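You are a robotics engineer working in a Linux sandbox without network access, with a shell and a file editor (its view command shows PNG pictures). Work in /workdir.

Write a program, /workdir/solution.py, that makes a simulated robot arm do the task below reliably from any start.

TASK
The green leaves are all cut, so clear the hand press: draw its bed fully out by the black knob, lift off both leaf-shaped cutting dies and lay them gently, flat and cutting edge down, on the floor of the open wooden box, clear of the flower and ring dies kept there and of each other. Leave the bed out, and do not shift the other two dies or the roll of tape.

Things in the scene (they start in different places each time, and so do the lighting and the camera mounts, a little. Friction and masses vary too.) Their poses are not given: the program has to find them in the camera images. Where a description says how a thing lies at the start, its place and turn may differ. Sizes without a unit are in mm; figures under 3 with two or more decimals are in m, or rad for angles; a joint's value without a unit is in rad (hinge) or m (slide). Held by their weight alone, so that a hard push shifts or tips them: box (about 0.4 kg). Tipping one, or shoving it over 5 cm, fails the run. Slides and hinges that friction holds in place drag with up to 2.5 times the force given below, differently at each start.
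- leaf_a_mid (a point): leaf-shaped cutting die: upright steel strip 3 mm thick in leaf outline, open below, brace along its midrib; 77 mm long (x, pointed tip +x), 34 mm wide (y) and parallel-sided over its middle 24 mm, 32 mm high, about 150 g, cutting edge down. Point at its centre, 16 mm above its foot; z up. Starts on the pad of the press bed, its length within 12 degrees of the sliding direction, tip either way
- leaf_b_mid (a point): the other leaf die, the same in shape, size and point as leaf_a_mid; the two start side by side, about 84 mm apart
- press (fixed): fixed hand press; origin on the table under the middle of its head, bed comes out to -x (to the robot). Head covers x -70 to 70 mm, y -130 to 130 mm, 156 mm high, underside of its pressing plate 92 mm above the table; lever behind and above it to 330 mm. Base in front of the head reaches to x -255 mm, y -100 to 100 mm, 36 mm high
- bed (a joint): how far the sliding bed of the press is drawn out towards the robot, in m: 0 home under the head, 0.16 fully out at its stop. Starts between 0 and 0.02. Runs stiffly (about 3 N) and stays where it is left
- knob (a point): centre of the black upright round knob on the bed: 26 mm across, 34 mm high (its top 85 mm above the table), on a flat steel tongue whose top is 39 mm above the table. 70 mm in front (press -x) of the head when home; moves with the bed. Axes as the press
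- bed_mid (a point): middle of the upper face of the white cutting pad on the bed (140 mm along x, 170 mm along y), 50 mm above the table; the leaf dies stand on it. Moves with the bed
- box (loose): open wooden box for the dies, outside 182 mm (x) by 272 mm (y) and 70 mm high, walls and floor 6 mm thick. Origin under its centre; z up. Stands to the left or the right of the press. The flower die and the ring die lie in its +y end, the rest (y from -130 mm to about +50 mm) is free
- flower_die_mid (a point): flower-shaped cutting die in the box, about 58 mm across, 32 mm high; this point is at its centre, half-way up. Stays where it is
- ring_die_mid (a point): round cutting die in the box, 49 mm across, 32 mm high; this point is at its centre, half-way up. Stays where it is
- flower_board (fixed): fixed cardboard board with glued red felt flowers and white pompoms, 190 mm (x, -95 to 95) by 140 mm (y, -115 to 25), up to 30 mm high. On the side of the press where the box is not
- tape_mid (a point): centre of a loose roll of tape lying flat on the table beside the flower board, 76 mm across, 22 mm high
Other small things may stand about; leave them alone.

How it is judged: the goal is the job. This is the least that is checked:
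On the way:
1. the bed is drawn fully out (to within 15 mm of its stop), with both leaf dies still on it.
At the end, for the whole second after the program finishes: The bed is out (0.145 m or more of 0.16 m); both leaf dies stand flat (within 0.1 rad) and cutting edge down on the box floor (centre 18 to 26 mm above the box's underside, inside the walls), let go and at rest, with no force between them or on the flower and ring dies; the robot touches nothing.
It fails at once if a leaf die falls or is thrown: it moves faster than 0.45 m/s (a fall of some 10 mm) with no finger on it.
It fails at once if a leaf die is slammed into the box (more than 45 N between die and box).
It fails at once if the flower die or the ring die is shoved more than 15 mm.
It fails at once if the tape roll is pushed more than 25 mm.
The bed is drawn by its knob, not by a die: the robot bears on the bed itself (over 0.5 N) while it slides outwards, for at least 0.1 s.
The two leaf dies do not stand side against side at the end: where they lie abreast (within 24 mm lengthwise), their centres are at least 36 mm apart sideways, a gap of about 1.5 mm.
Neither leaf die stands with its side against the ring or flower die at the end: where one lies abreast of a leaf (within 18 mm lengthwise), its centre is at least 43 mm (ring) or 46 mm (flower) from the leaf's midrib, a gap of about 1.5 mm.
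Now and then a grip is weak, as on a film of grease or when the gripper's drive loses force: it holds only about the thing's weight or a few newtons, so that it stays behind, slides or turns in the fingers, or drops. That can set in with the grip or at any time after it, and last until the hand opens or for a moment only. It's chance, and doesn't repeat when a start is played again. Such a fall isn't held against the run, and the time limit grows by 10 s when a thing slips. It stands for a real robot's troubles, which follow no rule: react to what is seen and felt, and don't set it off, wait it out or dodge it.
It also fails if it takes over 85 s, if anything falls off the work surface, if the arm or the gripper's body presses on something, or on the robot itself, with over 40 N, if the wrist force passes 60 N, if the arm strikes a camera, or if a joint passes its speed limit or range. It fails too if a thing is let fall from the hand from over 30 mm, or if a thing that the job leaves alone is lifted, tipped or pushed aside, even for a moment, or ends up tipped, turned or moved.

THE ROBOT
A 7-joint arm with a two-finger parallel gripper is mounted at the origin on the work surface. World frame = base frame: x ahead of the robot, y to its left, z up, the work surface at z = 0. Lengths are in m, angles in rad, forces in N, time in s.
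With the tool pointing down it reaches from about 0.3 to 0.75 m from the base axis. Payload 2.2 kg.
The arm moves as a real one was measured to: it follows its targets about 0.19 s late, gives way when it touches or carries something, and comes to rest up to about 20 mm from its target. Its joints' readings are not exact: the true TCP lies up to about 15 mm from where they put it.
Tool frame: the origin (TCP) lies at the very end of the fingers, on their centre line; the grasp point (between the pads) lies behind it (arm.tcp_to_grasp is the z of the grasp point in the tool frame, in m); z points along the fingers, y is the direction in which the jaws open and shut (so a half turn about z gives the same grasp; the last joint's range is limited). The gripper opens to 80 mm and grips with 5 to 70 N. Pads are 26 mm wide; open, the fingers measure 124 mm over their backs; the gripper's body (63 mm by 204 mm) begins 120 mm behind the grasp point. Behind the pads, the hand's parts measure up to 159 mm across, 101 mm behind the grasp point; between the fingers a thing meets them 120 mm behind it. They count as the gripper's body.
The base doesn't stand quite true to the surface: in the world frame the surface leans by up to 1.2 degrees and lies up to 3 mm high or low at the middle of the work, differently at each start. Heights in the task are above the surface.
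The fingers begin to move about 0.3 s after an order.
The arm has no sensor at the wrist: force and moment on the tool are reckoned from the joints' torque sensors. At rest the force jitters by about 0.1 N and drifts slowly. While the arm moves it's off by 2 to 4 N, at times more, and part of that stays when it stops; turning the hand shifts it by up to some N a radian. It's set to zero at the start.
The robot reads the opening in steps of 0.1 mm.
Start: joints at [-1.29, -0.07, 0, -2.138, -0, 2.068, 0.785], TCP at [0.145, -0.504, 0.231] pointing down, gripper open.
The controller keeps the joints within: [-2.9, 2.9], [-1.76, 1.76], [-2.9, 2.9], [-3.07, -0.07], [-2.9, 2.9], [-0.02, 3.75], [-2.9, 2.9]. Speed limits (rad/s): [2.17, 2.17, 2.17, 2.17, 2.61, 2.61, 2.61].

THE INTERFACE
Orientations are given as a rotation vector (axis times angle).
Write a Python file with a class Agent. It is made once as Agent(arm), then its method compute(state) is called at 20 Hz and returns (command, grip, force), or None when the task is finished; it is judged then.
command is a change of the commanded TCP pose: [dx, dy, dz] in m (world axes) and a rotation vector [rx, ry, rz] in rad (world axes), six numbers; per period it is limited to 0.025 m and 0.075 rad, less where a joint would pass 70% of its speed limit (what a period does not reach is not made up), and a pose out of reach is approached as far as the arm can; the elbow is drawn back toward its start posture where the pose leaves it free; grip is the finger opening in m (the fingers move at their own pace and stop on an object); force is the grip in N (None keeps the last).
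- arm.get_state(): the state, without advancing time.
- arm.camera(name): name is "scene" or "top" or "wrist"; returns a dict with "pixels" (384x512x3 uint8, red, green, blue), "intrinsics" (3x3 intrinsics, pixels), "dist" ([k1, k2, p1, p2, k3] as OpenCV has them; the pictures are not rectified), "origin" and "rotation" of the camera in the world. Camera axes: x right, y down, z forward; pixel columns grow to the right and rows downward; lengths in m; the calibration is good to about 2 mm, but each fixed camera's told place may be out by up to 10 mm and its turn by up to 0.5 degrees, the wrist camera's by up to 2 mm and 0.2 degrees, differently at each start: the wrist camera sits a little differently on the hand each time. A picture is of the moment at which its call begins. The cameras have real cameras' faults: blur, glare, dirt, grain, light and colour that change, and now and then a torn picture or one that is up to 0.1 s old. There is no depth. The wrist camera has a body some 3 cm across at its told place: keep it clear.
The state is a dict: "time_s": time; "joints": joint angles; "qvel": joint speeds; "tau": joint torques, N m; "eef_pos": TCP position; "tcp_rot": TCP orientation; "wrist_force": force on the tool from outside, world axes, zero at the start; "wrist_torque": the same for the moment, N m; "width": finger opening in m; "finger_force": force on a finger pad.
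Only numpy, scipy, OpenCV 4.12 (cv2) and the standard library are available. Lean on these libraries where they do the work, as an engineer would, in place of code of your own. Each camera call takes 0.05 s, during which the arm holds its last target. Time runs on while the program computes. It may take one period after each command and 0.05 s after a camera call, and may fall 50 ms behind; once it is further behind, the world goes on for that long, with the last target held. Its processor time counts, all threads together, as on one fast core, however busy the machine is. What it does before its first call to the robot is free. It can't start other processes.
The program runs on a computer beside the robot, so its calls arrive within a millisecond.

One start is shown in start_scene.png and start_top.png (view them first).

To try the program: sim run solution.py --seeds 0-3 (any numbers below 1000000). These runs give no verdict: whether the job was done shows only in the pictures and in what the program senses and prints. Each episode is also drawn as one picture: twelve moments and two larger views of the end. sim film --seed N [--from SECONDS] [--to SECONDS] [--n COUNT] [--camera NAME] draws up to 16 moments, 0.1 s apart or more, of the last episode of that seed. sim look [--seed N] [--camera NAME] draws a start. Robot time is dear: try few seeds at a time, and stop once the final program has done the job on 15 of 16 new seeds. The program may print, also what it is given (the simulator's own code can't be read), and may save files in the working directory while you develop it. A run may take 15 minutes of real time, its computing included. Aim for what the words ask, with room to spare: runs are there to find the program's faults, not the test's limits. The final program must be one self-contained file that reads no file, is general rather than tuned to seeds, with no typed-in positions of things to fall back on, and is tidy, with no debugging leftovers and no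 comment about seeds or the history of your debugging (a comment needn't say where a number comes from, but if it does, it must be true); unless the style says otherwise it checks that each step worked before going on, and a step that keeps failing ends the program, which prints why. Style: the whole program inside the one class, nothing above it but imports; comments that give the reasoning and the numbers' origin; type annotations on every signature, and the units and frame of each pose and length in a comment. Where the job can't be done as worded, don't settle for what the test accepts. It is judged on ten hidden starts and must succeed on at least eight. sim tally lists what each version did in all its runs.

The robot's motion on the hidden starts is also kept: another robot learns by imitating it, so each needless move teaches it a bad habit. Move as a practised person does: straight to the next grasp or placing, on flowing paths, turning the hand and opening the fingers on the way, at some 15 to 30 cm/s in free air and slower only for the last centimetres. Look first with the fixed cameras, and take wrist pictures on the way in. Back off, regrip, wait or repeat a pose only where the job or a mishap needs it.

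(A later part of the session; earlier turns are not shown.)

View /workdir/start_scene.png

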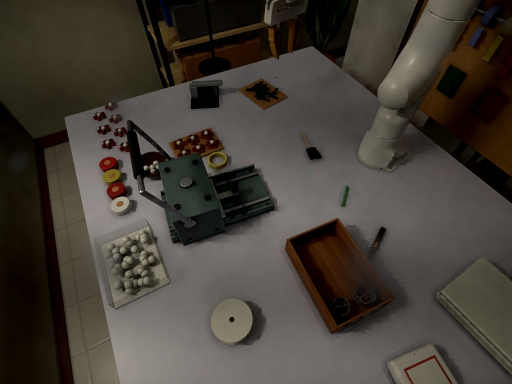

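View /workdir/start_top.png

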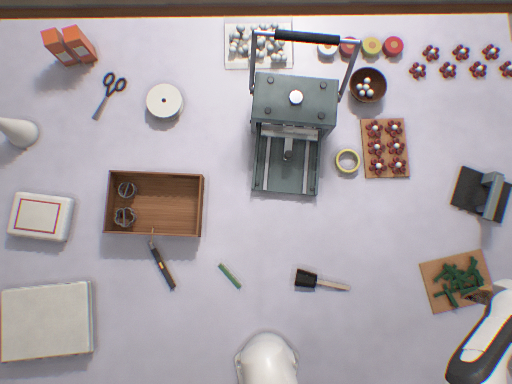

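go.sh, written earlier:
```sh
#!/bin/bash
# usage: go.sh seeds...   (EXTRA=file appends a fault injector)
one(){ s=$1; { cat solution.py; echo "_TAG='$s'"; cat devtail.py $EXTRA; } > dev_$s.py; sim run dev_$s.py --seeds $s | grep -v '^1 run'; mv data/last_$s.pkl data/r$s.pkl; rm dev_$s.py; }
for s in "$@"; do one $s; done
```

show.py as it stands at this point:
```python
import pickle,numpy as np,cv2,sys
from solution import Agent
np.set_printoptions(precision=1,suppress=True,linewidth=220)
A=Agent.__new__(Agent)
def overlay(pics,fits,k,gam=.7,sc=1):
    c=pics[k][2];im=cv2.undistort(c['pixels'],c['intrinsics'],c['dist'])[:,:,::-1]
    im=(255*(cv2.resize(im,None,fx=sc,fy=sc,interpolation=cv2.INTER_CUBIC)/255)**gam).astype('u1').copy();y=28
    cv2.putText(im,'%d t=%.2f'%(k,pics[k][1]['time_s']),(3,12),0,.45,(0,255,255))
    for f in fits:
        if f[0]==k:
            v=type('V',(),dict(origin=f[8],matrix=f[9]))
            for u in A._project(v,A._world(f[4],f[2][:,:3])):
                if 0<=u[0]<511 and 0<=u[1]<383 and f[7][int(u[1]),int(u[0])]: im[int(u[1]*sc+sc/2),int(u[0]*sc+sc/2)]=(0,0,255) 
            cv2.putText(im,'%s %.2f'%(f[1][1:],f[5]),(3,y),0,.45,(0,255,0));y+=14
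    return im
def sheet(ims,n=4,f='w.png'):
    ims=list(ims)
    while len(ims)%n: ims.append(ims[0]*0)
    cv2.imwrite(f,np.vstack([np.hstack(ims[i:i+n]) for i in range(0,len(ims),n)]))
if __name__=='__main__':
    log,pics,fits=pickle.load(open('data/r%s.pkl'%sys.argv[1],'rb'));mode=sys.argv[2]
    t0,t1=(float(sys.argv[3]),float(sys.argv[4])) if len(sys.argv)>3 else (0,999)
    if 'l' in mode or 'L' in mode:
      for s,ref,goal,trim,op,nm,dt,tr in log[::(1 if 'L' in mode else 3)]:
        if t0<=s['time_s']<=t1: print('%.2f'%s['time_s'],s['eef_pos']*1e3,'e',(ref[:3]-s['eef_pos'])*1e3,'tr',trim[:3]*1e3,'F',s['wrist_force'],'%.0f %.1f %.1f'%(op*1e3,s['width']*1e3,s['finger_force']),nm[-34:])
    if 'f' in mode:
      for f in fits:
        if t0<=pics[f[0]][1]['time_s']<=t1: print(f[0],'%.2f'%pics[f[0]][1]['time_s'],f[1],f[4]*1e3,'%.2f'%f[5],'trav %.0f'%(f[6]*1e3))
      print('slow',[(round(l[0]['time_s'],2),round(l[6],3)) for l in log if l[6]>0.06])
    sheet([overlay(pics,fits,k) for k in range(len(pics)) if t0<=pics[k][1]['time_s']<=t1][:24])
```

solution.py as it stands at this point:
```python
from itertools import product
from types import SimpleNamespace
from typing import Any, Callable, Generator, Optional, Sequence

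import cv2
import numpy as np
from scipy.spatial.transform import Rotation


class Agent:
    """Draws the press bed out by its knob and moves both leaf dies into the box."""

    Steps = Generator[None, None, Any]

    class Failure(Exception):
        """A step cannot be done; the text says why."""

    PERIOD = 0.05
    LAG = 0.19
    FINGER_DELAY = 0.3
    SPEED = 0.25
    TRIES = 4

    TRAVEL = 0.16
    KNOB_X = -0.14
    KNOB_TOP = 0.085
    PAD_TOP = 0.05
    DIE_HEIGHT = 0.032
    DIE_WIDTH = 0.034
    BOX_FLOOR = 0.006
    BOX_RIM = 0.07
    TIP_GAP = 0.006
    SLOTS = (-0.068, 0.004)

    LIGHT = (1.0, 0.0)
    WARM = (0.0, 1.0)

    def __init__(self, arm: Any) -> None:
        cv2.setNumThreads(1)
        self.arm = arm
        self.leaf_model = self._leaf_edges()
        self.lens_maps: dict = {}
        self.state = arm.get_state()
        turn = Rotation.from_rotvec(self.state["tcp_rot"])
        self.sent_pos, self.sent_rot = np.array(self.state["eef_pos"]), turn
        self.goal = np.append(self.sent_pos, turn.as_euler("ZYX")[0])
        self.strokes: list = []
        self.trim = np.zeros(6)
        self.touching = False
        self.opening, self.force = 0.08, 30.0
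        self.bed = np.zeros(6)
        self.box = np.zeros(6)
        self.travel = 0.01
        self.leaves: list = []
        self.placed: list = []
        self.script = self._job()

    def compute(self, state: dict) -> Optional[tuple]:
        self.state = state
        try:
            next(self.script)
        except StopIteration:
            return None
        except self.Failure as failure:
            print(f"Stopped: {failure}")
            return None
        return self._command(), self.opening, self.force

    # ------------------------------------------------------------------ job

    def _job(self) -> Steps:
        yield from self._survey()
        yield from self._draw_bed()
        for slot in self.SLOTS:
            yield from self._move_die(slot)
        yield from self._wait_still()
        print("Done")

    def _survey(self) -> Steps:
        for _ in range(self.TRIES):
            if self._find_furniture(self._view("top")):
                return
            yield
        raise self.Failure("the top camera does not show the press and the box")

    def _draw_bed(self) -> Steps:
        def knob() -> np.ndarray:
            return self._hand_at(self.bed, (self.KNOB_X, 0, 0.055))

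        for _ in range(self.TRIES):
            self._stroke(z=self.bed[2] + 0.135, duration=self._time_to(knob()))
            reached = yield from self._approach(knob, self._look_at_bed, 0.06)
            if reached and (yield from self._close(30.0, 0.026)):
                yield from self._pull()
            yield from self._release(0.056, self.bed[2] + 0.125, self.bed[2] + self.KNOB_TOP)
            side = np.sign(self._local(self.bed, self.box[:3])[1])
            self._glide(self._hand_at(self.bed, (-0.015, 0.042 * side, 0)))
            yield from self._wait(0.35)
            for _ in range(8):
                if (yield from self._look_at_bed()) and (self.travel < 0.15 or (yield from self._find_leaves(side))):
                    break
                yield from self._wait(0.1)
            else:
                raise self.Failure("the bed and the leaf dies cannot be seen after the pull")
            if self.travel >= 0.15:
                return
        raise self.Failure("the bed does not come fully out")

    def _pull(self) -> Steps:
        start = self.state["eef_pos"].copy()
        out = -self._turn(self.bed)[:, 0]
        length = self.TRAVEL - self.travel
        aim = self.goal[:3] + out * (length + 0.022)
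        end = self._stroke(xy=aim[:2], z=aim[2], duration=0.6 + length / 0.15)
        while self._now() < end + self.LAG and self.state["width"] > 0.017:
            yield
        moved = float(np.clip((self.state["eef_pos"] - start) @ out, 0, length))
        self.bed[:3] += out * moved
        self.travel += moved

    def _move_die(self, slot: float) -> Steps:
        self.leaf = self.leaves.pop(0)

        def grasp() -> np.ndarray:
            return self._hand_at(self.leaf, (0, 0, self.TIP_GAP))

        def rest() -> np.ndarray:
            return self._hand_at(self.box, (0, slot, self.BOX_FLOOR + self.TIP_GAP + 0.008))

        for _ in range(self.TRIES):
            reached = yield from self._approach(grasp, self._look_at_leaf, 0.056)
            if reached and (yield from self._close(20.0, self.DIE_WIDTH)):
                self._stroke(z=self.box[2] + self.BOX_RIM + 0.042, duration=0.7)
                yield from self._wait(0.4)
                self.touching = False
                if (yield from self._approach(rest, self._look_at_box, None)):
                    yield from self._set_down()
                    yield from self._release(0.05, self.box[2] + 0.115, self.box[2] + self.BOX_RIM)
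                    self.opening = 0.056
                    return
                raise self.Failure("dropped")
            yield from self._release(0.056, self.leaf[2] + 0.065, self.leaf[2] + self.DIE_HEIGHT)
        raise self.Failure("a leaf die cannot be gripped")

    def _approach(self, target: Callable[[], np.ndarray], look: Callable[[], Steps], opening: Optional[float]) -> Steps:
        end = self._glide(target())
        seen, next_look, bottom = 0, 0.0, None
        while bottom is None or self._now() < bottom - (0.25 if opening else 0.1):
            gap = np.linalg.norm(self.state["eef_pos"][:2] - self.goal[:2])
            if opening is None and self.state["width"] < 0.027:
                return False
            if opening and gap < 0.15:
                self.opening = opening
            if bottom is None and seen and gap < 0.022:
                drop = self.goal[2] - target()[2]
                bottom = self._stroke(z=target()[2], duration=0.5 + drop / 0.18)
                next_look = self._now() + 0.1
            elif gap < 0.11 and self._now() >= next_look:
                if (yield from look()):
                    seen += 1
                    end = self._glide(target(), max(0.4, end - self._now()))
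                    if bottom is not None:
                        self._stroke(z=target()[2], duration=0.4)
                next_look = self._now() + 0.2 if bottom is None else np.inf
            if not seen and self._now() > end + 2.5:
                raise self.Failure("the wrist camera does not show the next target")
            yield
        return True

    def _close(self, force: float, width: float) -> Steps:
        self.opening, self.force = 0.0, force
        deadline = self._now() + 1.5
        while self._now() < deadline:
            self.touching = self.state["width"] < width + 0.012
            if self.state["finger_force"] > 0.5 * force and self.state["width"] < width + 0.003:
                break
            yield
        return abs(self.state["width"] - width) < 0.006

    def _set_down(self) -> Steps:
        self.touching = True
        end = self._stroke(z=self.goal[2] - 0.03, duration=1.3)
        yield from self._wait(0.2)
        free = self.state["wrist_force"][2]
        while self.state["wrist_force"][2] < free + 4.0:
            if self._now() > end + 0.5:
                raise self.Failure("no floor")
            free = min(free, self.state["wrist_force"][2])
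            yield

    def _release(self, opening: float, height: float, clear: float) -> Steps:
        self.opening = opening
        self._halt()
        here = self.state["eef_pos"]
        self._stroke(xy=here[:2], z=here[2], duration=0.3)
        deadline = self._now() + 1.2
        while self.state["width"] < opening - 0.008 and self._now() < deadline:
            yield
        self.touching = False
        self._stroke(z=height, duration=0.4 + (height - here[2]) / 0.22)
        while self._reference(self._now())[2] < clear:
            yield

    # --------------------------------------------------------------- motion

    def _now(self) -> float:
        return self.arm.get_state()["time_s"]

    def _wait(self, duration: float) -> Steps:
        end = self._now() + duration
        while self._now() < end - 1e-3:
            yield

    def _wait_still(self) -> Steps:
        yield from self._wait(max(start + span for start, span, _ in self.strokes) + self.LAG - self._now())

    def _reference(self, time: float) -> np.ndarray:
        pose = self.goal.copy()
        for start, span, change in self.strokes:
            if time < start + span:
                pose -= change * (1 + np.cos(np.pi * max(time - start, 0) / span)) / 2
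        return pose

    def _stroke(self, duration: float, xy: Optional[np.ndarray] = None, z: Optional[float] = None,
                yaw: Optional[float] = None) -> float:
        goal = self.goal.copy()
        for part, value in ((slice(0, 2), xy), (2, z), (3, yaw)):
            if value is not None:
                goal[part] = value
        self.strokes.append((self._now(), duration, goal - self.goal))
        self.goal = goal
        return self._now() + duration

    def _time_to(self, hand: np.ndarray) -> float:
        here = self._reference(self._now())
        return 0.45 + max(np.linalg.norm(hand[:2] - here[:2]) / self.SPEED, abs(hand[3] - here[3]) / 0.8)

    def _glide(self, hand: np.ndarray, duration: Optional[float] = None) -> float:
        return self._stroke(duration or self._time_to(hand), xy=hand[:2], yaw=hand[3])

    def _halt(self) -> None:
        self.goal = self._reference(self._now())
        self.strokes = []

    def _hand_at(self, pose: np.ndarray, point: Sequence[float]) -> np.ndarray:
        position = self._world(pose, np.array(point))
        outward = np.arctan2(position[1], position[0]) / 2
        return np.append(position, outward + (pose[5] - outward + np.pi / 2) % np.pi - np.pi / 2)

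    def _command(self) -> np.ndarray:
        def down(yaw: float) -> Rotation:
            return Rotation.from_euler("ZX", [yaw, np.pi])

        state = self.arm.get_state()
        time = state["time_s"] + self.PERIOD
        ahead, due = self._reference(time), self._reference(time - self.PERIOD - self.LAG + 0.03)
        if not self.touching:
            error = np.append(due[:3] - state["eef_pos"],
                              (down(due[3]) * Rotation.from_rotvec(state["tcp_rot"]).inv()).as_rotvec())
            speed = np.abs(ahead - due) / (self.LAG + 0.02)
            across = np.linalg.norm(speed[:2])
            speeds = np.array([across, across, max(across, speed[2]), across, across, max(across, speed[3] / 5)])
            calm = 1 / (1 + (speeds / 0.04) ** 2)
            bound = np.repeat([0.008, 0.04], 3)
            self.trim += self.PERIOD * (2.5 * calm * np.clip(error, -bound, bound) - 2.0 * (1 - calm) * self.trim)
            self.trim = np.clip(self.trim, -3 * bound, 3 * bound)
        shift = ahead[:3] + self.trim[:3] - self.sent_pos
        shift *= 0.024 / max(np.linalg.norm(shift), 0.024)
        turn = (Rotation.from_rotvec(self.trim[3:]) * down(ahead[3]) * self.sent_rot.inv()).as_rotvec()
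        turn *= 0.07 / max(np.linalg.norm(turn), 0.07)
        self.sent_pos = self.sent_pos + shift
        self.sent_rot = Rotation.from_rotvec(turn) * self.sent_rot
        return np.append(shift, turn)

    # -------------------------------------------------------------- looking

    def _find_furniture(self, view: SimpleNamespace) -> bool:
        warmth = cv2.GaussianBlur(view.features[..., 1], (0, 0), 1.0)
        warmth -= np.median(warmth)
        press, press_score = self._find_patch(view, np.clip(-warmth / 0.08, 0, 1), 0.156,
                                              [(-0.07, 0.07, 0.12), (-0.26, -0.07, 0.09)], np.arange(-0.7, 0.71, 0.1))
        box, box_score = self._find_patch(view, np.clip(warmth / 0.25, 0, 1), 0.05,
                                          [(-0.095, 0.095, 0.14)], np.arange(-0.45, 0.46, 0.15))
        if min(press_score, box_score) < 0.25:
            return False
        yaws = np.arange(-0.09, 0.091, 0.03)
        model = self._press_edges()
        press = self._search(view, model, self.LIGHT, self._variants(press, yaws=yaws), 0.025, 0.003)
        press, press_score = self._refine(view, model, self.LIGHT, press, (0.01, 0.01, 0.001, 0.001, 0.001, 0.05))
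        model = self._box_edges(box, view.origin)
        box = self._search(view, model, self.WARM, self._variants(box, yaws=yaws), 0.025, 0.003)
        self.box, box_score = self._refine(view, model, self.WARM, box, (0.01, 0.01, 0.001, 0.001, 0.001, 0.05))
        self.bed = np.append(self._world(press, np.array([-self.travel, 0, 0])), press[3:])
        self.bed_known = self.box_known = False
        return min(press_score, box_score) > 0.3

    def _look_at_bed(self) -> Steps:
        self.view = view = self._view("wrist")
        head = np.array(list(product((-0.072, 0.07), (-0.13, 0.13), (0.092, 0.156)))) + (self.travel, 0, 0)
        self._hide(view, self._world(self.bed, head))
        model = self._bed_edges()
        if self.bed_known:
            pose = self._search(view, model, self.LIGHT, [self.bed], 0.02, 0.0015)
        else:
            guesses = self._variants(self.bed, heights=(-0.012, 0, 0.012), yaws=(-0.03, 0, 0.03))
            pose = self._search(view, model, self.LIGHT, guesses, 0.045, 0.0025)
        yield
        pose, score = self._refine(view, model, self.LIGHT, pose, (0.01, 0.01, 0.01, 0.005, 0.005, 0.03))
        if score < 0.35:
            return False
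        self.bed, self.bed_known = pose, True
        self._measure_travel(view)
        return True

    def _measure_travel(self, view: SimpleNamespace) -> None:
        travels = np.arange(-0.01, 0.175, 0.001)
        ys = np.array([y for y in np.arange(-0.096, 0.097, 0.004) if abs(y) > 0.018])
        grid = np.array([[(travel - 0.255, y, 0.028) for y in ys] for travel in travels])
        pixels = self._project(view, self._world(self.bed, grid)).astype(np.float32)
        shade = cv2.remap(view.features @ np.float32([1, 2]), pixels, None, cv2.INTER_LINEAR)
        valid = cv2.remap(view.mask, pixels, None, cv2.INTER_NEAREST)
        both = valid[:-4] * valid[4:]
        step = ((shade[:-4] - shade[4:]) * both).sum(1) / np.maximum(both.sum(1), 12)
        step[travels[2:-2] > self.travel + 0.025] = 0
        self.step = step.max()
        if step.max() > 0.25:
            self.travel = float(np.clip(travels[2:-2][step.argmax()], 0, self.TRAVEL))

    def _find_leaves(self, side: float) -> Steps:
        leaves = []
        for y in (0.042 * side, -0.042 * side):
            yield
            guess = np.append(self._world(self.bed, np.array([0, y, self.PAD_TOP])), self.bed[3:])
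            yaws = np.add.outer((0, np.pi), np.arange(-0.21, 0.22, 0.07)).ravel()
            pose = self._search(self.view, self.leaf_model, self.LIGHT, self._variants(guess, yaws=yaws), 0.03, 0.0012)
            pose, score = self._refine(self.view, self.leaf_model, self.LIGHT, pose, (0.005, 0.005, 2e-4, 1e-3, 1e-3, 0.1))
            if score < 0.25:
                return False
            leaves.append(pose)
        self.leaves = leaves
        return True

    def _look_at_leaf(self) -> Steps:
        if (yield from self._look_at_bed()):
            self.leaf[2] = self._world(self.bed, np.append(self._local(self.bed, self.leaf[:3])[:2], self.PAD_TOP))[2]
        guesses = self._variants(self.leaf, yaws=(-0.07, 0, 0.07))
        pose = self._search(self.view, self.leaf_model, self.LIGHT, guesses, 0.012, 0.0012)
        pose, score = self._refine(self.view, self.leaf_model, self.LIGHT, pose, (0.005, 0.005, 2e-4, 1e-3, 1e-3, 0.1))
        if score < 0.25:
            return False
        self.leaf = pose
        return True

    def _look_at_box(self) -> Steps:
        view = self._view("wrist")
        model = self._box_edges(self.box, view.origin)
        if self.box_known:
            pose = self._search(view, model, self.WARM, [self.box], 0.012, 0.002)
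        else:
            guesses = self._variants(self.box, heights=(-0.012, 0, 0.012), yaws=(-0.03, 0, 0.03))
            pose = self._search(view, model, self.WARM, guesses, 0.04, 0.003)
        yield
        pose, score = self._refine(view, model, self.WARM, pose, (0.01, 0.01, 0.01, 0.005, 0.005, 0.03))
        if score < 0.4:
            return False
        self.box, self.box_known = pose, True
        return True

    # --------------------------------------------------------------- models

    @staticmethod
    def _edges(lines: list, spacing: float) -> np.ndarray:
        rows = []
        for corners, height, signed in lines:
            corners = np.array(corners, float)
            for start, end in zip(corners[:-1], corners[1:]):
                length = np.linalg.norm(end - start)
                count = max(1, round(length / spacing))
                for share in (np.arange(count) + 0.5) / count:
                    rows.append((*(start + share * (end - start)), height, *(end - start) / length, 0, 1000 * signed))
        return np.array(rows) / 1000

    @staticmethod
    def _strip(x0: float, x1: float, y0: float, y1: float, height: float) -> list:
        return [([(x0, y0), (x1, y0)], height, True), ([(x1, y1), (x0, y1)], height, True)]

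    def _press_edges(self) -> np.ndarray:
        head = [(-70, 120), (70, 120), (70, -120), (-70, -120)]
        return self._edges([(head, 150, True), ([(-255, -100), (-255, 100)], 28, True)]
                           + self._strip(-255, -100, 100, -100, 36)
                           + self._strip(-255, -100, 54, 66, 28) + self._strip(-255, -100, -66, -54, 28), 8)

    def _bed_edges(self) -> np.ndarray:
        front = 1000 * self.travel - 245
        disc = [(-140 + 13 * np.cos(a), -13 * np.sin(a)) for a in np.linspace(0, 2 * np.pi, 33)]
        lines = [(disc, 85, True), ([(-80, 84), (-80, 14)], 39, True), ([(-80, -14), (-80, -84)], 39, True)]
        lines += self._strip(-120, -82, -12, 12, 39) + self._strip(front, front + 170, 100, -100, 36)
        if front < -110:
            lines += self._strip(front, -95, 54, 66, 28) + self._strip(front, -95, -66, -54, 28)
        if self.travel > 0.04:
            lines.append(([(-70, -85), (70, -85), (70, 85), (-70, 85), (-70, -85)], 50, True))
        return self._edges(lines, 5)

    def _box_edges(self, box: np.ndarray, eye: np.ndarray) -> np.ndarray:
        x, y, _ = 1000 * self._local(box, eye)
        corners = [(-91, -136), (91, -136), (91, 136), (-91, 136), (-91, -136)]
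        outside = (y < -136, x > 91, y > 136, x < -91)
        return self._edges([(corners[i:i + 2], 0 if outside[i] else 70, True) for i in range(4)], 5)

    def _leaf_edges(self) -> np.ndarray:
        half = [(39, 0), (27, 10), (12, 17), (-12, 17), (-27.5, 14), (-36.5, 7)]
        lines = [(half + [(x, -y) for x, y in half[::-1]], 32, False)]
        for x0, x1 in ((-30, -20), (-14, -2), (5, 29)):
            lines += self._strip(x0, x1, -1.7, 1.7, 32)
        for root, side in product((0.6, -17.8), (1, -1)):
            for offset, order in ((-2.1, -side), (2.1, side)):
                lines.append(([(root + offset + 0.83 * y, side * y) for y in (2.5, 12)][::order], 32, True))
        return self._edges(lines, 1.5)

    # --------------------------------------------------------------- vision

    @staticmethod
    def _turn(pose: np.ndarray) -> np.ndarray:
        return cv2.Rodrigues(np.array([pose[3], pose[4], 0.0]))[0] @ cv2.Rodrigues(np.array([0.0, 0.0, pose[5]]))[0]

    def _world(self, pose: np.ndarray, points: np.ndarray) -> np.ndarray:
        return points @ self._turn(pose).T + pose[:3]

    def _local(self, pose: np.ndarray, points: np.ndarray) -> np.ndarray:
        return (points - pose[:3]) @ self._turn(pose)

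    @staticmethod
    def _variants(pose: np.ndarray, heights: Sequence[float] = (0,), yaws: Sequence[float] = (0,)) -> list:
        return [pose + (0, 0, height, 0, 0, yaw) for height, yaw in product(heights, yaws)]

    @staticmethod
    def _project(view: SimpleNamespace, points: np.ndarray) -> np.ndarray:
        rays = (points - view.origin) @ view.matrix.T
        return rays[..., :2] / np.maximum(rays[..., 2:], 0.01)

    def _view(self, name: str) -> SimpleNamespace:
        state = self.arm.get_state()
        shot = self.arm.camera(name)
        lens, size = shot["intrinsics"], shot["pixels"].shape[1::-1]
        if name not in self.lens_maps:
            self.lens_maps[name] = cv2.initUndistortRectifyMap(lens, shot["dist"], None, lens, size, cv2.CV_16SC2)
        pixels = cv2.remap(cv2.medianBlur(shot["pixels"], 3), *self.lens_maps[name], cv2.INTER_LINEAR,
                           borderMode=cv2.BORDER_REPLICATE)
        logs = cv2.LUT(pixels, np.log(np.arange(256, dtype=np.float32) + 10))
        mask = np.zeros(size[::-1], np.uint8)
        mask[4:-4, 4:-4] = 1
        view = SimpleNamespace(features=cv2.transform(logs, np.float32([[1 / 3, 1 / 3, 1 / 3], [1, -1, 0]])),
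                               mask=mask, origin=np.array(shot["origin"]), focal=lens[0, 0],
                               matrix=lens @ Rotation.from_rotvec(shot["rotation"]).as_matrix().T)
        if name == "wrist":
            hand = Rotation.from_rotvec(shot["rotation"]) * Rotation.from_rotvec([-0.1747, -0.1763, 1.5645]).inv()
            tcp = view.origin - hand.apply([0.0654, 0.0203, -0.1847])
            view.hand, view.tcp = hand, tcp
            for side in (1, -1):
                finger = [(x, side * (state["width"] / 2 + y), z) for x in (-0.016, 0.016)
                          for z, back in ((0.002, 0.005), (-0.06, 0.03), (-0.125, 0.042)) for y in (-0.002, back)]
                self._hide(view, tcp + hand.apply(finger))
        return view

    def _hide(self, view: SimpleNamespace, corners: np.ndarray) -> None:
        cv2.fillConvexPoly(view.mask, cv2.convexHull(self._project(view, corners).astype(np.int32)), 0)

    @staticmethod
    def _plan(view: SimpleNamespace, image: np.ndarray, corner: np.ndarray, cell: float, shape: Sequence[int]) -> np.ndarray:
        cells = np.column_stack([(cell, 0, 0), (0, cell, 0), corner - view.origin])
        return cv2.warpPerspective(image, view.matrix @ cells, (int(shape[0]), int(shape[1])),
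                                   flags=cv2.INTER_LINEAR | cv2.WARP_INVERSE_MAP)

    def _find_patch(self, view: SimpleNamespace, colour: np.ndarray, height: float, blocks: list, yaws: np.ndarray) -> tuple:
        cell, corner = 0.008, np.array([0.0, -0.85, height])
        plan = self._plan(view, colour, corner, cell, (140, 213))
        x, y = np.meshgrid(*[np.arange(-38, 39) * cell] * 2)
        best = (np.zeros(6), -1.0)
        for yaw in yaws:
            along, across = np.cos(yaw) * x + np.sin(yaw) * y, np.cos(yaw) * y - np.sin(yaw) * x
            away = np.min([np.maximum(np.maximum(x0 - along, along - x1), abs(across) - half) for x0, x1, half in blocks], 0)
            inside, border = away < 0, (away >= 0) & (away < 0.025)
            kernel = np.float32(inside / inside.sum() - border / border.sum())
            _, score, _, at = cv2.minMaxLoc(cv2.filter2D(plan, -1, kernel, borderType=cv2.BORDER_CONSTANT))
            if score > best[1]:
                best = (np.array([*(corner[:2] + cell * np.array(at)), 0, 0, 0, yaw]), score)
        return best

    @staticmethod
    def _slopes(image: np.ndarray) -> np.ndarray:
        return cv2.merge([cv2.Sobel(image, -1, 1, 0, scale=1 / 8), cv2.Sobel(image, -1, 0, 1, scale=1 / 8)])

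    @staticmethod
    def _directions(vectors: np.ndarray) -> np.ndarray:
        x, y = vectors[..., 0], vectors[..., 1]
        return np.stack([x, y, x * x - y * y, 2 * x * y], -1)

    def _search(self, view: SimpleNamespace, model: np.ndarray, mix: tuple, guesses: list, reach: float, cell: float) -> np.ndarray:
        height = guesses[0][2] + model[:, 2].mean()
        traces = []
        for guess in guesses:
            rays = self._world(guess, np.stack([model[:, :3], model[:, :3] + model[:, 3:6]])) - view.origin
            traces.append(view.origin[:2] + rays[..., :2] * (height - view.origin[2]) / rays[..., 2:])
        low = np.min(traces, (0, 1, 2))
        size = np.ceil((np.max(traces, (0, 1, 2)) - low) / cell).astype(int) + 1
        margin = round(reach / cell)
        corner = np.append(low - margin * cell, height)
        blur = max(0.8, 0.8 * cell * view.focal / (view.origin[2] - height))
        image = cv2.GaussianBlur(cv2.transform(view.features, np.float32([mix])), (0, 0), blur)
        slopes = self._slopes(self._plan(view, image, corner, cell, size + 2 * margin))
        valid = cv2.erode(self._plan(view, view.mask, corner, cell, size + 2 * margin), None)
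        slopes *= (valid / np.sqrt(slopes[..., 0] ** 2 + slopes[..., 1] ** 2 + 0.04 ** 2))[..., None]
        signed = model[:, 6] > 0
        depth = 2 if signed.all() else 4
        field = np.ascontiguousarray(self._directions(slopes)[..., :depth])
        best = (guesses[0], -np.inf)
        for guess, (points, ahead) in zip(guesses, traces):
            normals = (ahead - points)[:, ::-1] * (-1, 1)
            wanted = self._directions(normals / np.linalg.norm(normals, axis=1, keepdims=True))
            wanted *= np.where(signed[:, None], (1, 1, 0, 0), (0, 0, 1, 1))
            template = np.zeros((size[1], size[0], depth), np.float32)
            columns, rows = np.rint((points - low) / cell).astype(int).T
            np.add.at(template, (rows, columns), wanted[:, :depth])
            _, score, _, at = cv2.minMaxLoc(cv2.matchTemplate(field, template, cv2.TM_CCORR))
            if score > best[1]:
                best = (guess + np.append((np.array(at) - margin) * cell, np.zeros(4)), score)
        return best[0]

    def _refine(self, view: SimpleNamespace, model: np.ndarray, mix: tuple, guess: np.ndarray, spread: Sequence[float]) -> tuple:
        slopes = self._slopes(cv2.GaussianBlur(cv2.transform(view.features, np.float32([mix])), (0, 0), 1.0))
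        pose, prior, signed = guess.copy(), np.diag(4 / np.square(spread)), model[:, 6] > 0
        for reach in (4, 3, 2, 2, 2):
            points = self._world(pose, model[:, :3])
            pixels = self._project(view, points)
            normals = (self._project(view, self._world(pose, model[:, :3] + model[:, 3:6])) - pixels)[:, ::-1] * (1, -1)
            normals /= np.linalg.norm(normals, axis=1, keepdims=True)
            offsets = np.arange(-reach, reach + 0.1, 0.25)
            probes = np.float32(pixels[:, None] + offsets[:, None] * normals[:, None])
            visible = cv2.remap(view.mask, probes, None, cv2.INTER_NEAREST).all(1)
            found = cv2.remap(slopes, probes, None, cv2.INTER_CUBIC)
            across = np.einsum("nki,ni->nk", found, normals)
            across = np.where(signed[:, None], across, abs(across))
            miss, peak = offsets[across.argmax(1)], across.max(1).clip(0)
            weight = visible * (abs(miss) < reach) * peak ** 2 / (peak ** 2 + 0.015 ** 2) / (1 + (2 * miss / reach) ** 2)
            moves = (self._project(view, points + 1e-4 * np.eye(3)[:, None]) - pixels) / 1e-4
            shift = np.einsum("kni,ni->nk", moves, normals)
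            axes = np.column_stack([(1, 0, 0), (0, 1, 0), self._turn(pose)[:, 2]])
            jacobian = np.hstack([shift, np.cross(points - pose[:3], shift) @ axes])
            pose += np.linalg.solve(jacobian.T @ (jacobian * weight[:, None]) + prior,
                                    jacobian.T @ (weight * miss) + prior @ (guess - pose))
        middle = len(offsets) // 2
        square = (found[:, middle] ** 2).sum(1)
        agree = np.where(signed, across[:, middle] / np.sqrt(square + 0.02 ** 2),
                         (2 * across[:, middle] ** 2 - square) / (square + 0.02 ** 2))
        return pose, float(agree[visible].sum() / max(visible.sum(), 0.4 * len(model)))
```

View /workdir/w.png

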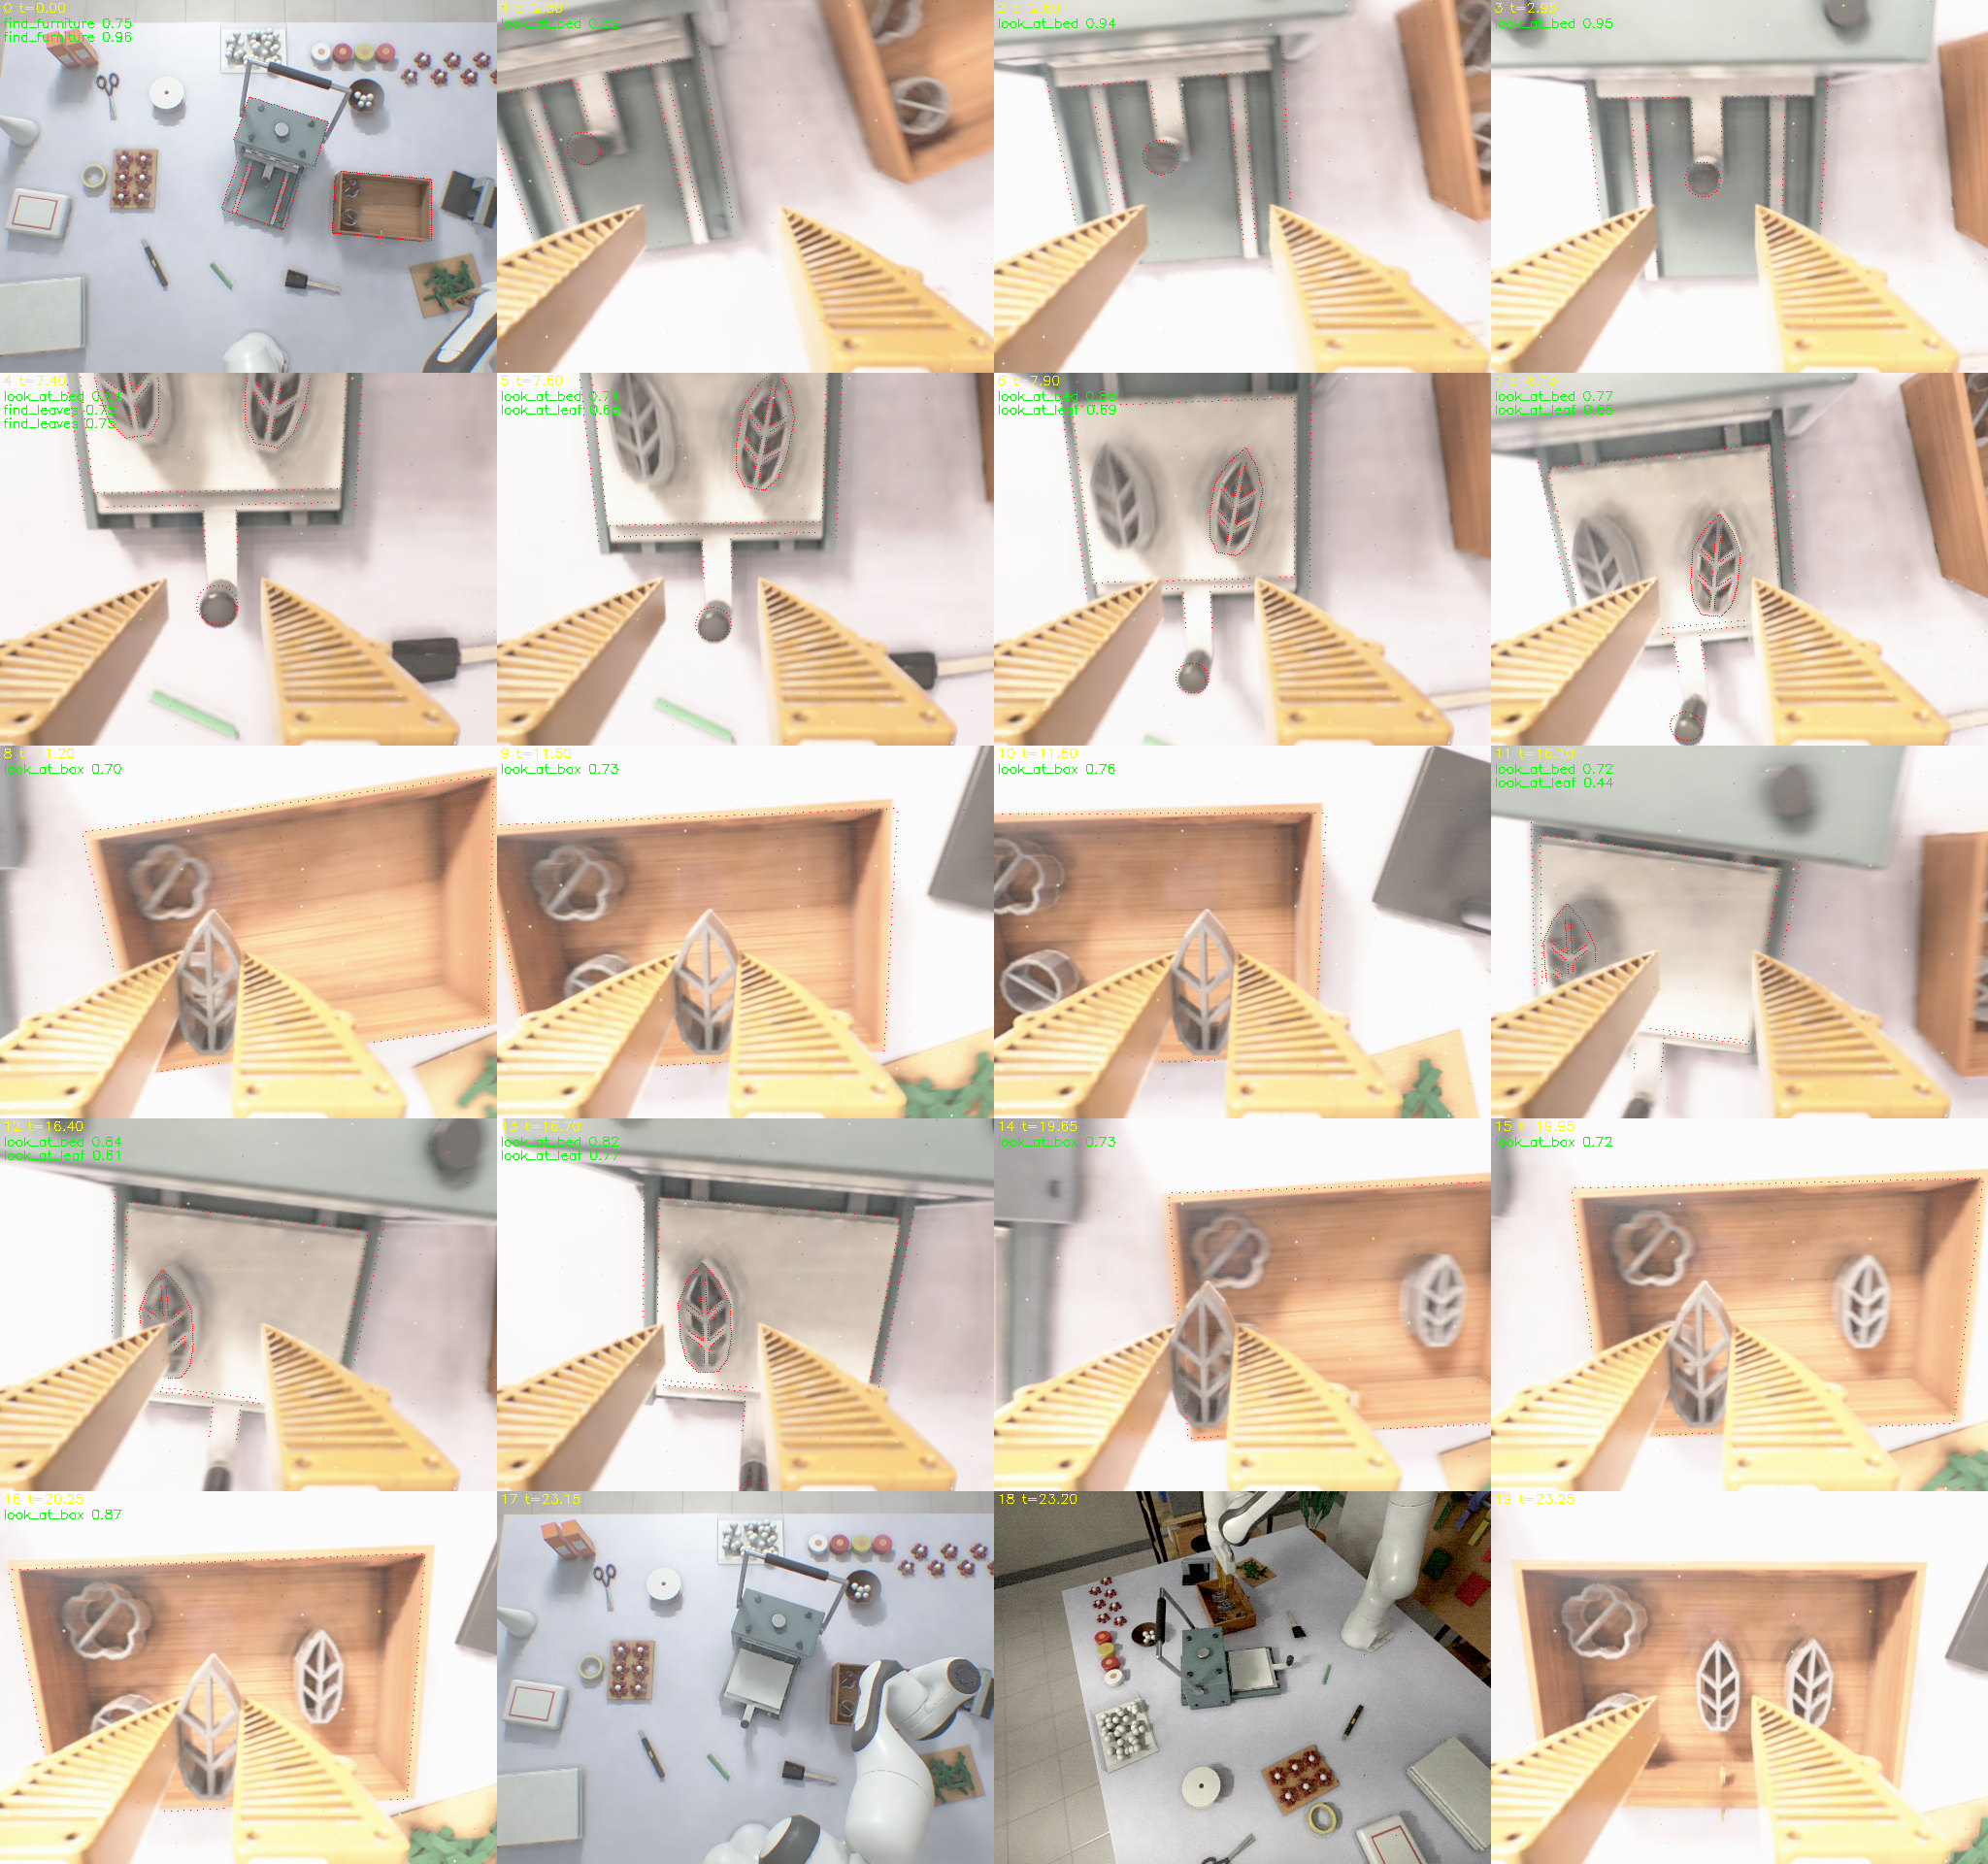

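```bash
cd /workdir; python3 - <<'E'
s=open('solution.py').read()
def rep(a,b):
    global s
    assert a in s,a
    s=s.replace(a,b)
rep("LIGHT = (1.0, 0.0)\n    WARM = (0.0, 1.0)","LIGHT = (1 / 3, 1 / 3, 1 / 3)\n    WARM = (0.6, 0.0, -1.0)")
rep("features=cv2.transform(logs, np.float32([[1 / 3, 1 / 3, 1 / 3], [1, -1, 0]])),","features=logs,")
rep("view.features[..., 1], (0, 0), 1.0)","view.features[..., 0] - view.features[..., 1], (0, 0), 1.0)")
rep("view.features @ np.float32([1, 2])","cv2.transform(view.features, np.float32([[2.3, -1.6, 0.3]]))")
rep("[(-70, -85), (70, -85), (70, 85), (-70, 85), (-70, -85)]","[(-65, -85), (75, -85), (75, 85), (-65, 85), (-65, -85)]")
rep("TIP_GAP = 0.006","TIP_GAP = 0.008")
rep("""        while self.state["width"] < opening - 0.008 and self._now() < deadline:
            yield
""","""        loose = min(self.state["width"] + 0.004, opening - 0.004)
        while self.state["width"] < loose and self._now() < deadline:
            self.trim *= 0.7
            yield
""")
rep("self.TIP_GAP + 0.008))","self.TIP_GAP + 0.012))")
rep("yield from self._wait(0.35)\n            for _ in range(8)","yield from self._wait(0.5)\n            for _ in range(8)")
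open('solution.py','w').write(s)
E
time (echo 1 2 4 5 6 7 8 9 | xargs -n1 -P4 ./go.sh)
cat > summ.py <<'E'
import pickle,sys,numpy as np,cv2
from show import *
ims=[]
for r in sys.argv[1:]:
    log,pics,fits=pickle.load(open('data/r%s.pkl'%r,'rb'))
    d={}
    for f in fits: d.setdefault(f[1],[]).append(int(f[5]*100))
    print(r,'T %.1f'%log[-1][0]['time_s'],'travel',[int(l[7]*1e3) for i,l in enumerate(log) if i and abs(l[7]-log[i-1][7])>.002])
    for k,v in d.items(): print('    ',k,v)
    weak=[(round(l[0]['time_s'],2),round(l[0]['width']*1e3,1),round(l[0]['finger_force'],1)) for i,l in enumerate(log) if i>20 and l[4]==0 and log[i-18][4]==0 and (l[0]['finger_force']<15 or abs(l[0]['width']-log[i-1][0]['width'])>.0003)]
    if weak: print('    WEAK',weak[:30])
    skips=[round(log[i][0]['time_s'],2) for i in range(1,len(log)) if log[i][0]['time_s']-log[i-1][0]['time_s']>.105]
    if skips: print('    skips',skips)
    im=pics[-1][2]['pixels'][:,:,::-1].copy();cv2.putText(im,r,(5,25),0,.8,(0,255,255),2);ims.append(im)
sheet(ims)
E
python3 summ.py 1 2 4 5 6 7 8 9
```

View /workdir/w.png

```text
seed 4: ran (11.6 s)
  peaks (forces smoothed over 0.04 s; joint_speed as a share of its limit): {'wrist_N': 11.1, 'joint_speed': 0.3}
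  printed:
    Stopped: dropped
seed 4 drawn, picture: /workdir/pics/film_20_4.png
seed 1: ran (23.35 s)
  peaks (forces smoothed over 0.04 s; joint_speed as a share of its limit): {'wrist_N': 11.86, 'joint_speed': 0.29}
  printed:
    Done
seed 1 drawn, picture: /workdir/pics/film_21_1.png
seed 2: ran (24.65 s)
  peaks (forces smoothed over 0.04 s; joint_speed as a share of its limit): {'wrist_N': 12.79, 'joint_speed': 0.4}
  printed:
    Done
seed 2 drawn, picture: /workdir/pics/film_19_2.png
seed 5: ran (20.95 s)
  peaks (forces smoothed over 0.04 s; joint_speed as a share of its limit): {'wrist_N': 13.62, 'joint_speed': 0.29}
  printed:
    Stopped: dropped
seed 5 drawn, picture: /workdir/pics/film_18_5.png
seed 6: ran (25.9 s)
  peaks (forces smoothed over 0.04 s; joint_speed as a share of its limit): {'wrist_N': 15.95, 'joint_speed': 0.29}
  printed:
    Done
seed 6 drawn, picture: /workdir/pics/film_22_6.png
seed 8: ran (24.95 s)
  peaks (forces smoothed over 0.04 s; joint_speed as a share of its limit): {'wrist_N': 10.98, 'joint_speed': 0.29}
  printed:
    Done
seed 8 drawn, picture: /workdir/pics/film_24_8.png
seed 7: ran (23.3 s)
  peaks (forces smoothed over 0.04 s; joint_speed as a share of its limit): {'wrist_N': 11.69, 'joint_speed': 0.32}
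  printed:
    Done
seed 7 drawn, picture: /workdir/pics/film_23_7.png
seed 9: ran (20.25 s)
  peaks (forces smoothed over 0.04 s; joint_speed as a share of its limit): {'wrist_N': 12.77, 'joint_speed': 0.32}
  printed:
    Stopped: dropped
seed 9 drawn, picture: /workdir/pics/film_25_9.png
1 T 21.9 travel [14, 17, 19, 159]
     _find_furniture [73, 93]
     _look_at_bed [81, 90, 91, 88, 88, 79, 97, 92, 78, 79]
     _find_leaves [70, 82]
     _look_at_leaf [79, 85, 88, 56, 64, 85]
     _look_at_box [54, 62, 78, 97, 96]
2 T 23.2 travel [160]
     _find_furniture [84, 96]
     _look_at_bed [80, 92, 93, 93, 93, 90, 91, 84, 92, 97]
     _find_leaves [67, 72]
     _look_at_leaf [65, 66, 73, 21, 55, 74]
     _look_at_box [95, 97, 98, 94, 96, 98]
4 T 10.2 travel [16, 19, 159]
     _find_furniture [82, 90]
     _look_at_bed [88, 91, 95, 90, 91, 91, 94]
     _find_leaves [65, 70]
     _look_at_leaf [60, 64, 72]
    WEAK [(9.75, 32.9, 13.6), (9.8, 32.9, 13.5), (9.85, 32.8, 13.5), (9.9, 32.5, 13.5), (9.95, 32.2, 13.5), (10.0, 31.8, 13.5), (10.05, 31.2, 13.5), (10.1, 29.5, 13.5), (10.15, 21.0, 0.0)]
5 T 19.5 travel [160]
     _find_furniture [73, 88]
     _look_at_bed [83, 88, 92, 92, 92, 88, 88, 81, 89, 93]
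     _find_leaves [77, 67]
     _look_at_leaf [75, 73, 76, 49, 55, 73]
     _look_at_box [95, 92, 96]
    WEAK [(19.0, 33.6, 4.8), (19.05, 33.6, 4.8), (19.1, 33.6, 4.8), (19.15, 33.5, 4.8), (19.2, 33.4, 4.8), (19.25, 33.3, 4.8), (19.3, 33.1, 4.8), (19.35, 32.6, 4.8), (19.4, 31.8, 4.8), (19.45, 27.6, 0.8), (19.5, 17.6, 0.0)]
6 T 24.4 travel [158]
     _find_furniture [72, 98]
     _look_at_bed [76, 84, 89, 94, 93, 88, 86, 77, 89, 92]
     _find_leaves [67, 85]
     _look_at_leaf [68, 64, 71, 48, 60, 75]
     _look_at_box [88, 89, 92, 90, 79, 81]
7 T 21.9 travel [160]
     _find_furniture [76, 97]
     _look_at_bed [83, 92, 95, 93, 93, 94, 92, 91, 92]
     _find_leaves [69, 69]
     _look_at_leaf [70, 72, 46, 59, 72]
     _look_at_box [65, 92, 67, 86, 98, 94]
8 T 23.5 travel [23, 160]
     _find_furniture [85, 93]
     _look_at_bed [85, 93, 94, 93, 94, 91, 92, 81, 90, 96]
     _find_leaves [71, 45]
     _look_at_leaf [67, 64, 72, 22, 40, 56]
     _look_at_box [82, 94, 98, 92, 89, 95]
9 T 18.8 travel [160]
     _find_furniture [82, 86]
     _look_at_bed [89, 94, 92, 93, 92, 88, 85, 87, 92]
     _find_leaves [75, 66]
     _look_at_leaf [74, 68, 46, 63, 73]
     _look_at_box [72, 92, 86]
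    WEAK [(18.4, 33.6, 5.1), (18.45, 33.6, 5.1), (18.5, 33.6, 5.0), (18.55, 33.5, 5.0), (18.6, 33.4, 5.0), (18.65, 33.1, 5.0), (18.7, 32.3, 5.0), (18.75, 27.2, 0.0), (18.8, 17.3, 0.0)]

real	6m15.916s
user	0m0.678s
sys	0m0.358s
```

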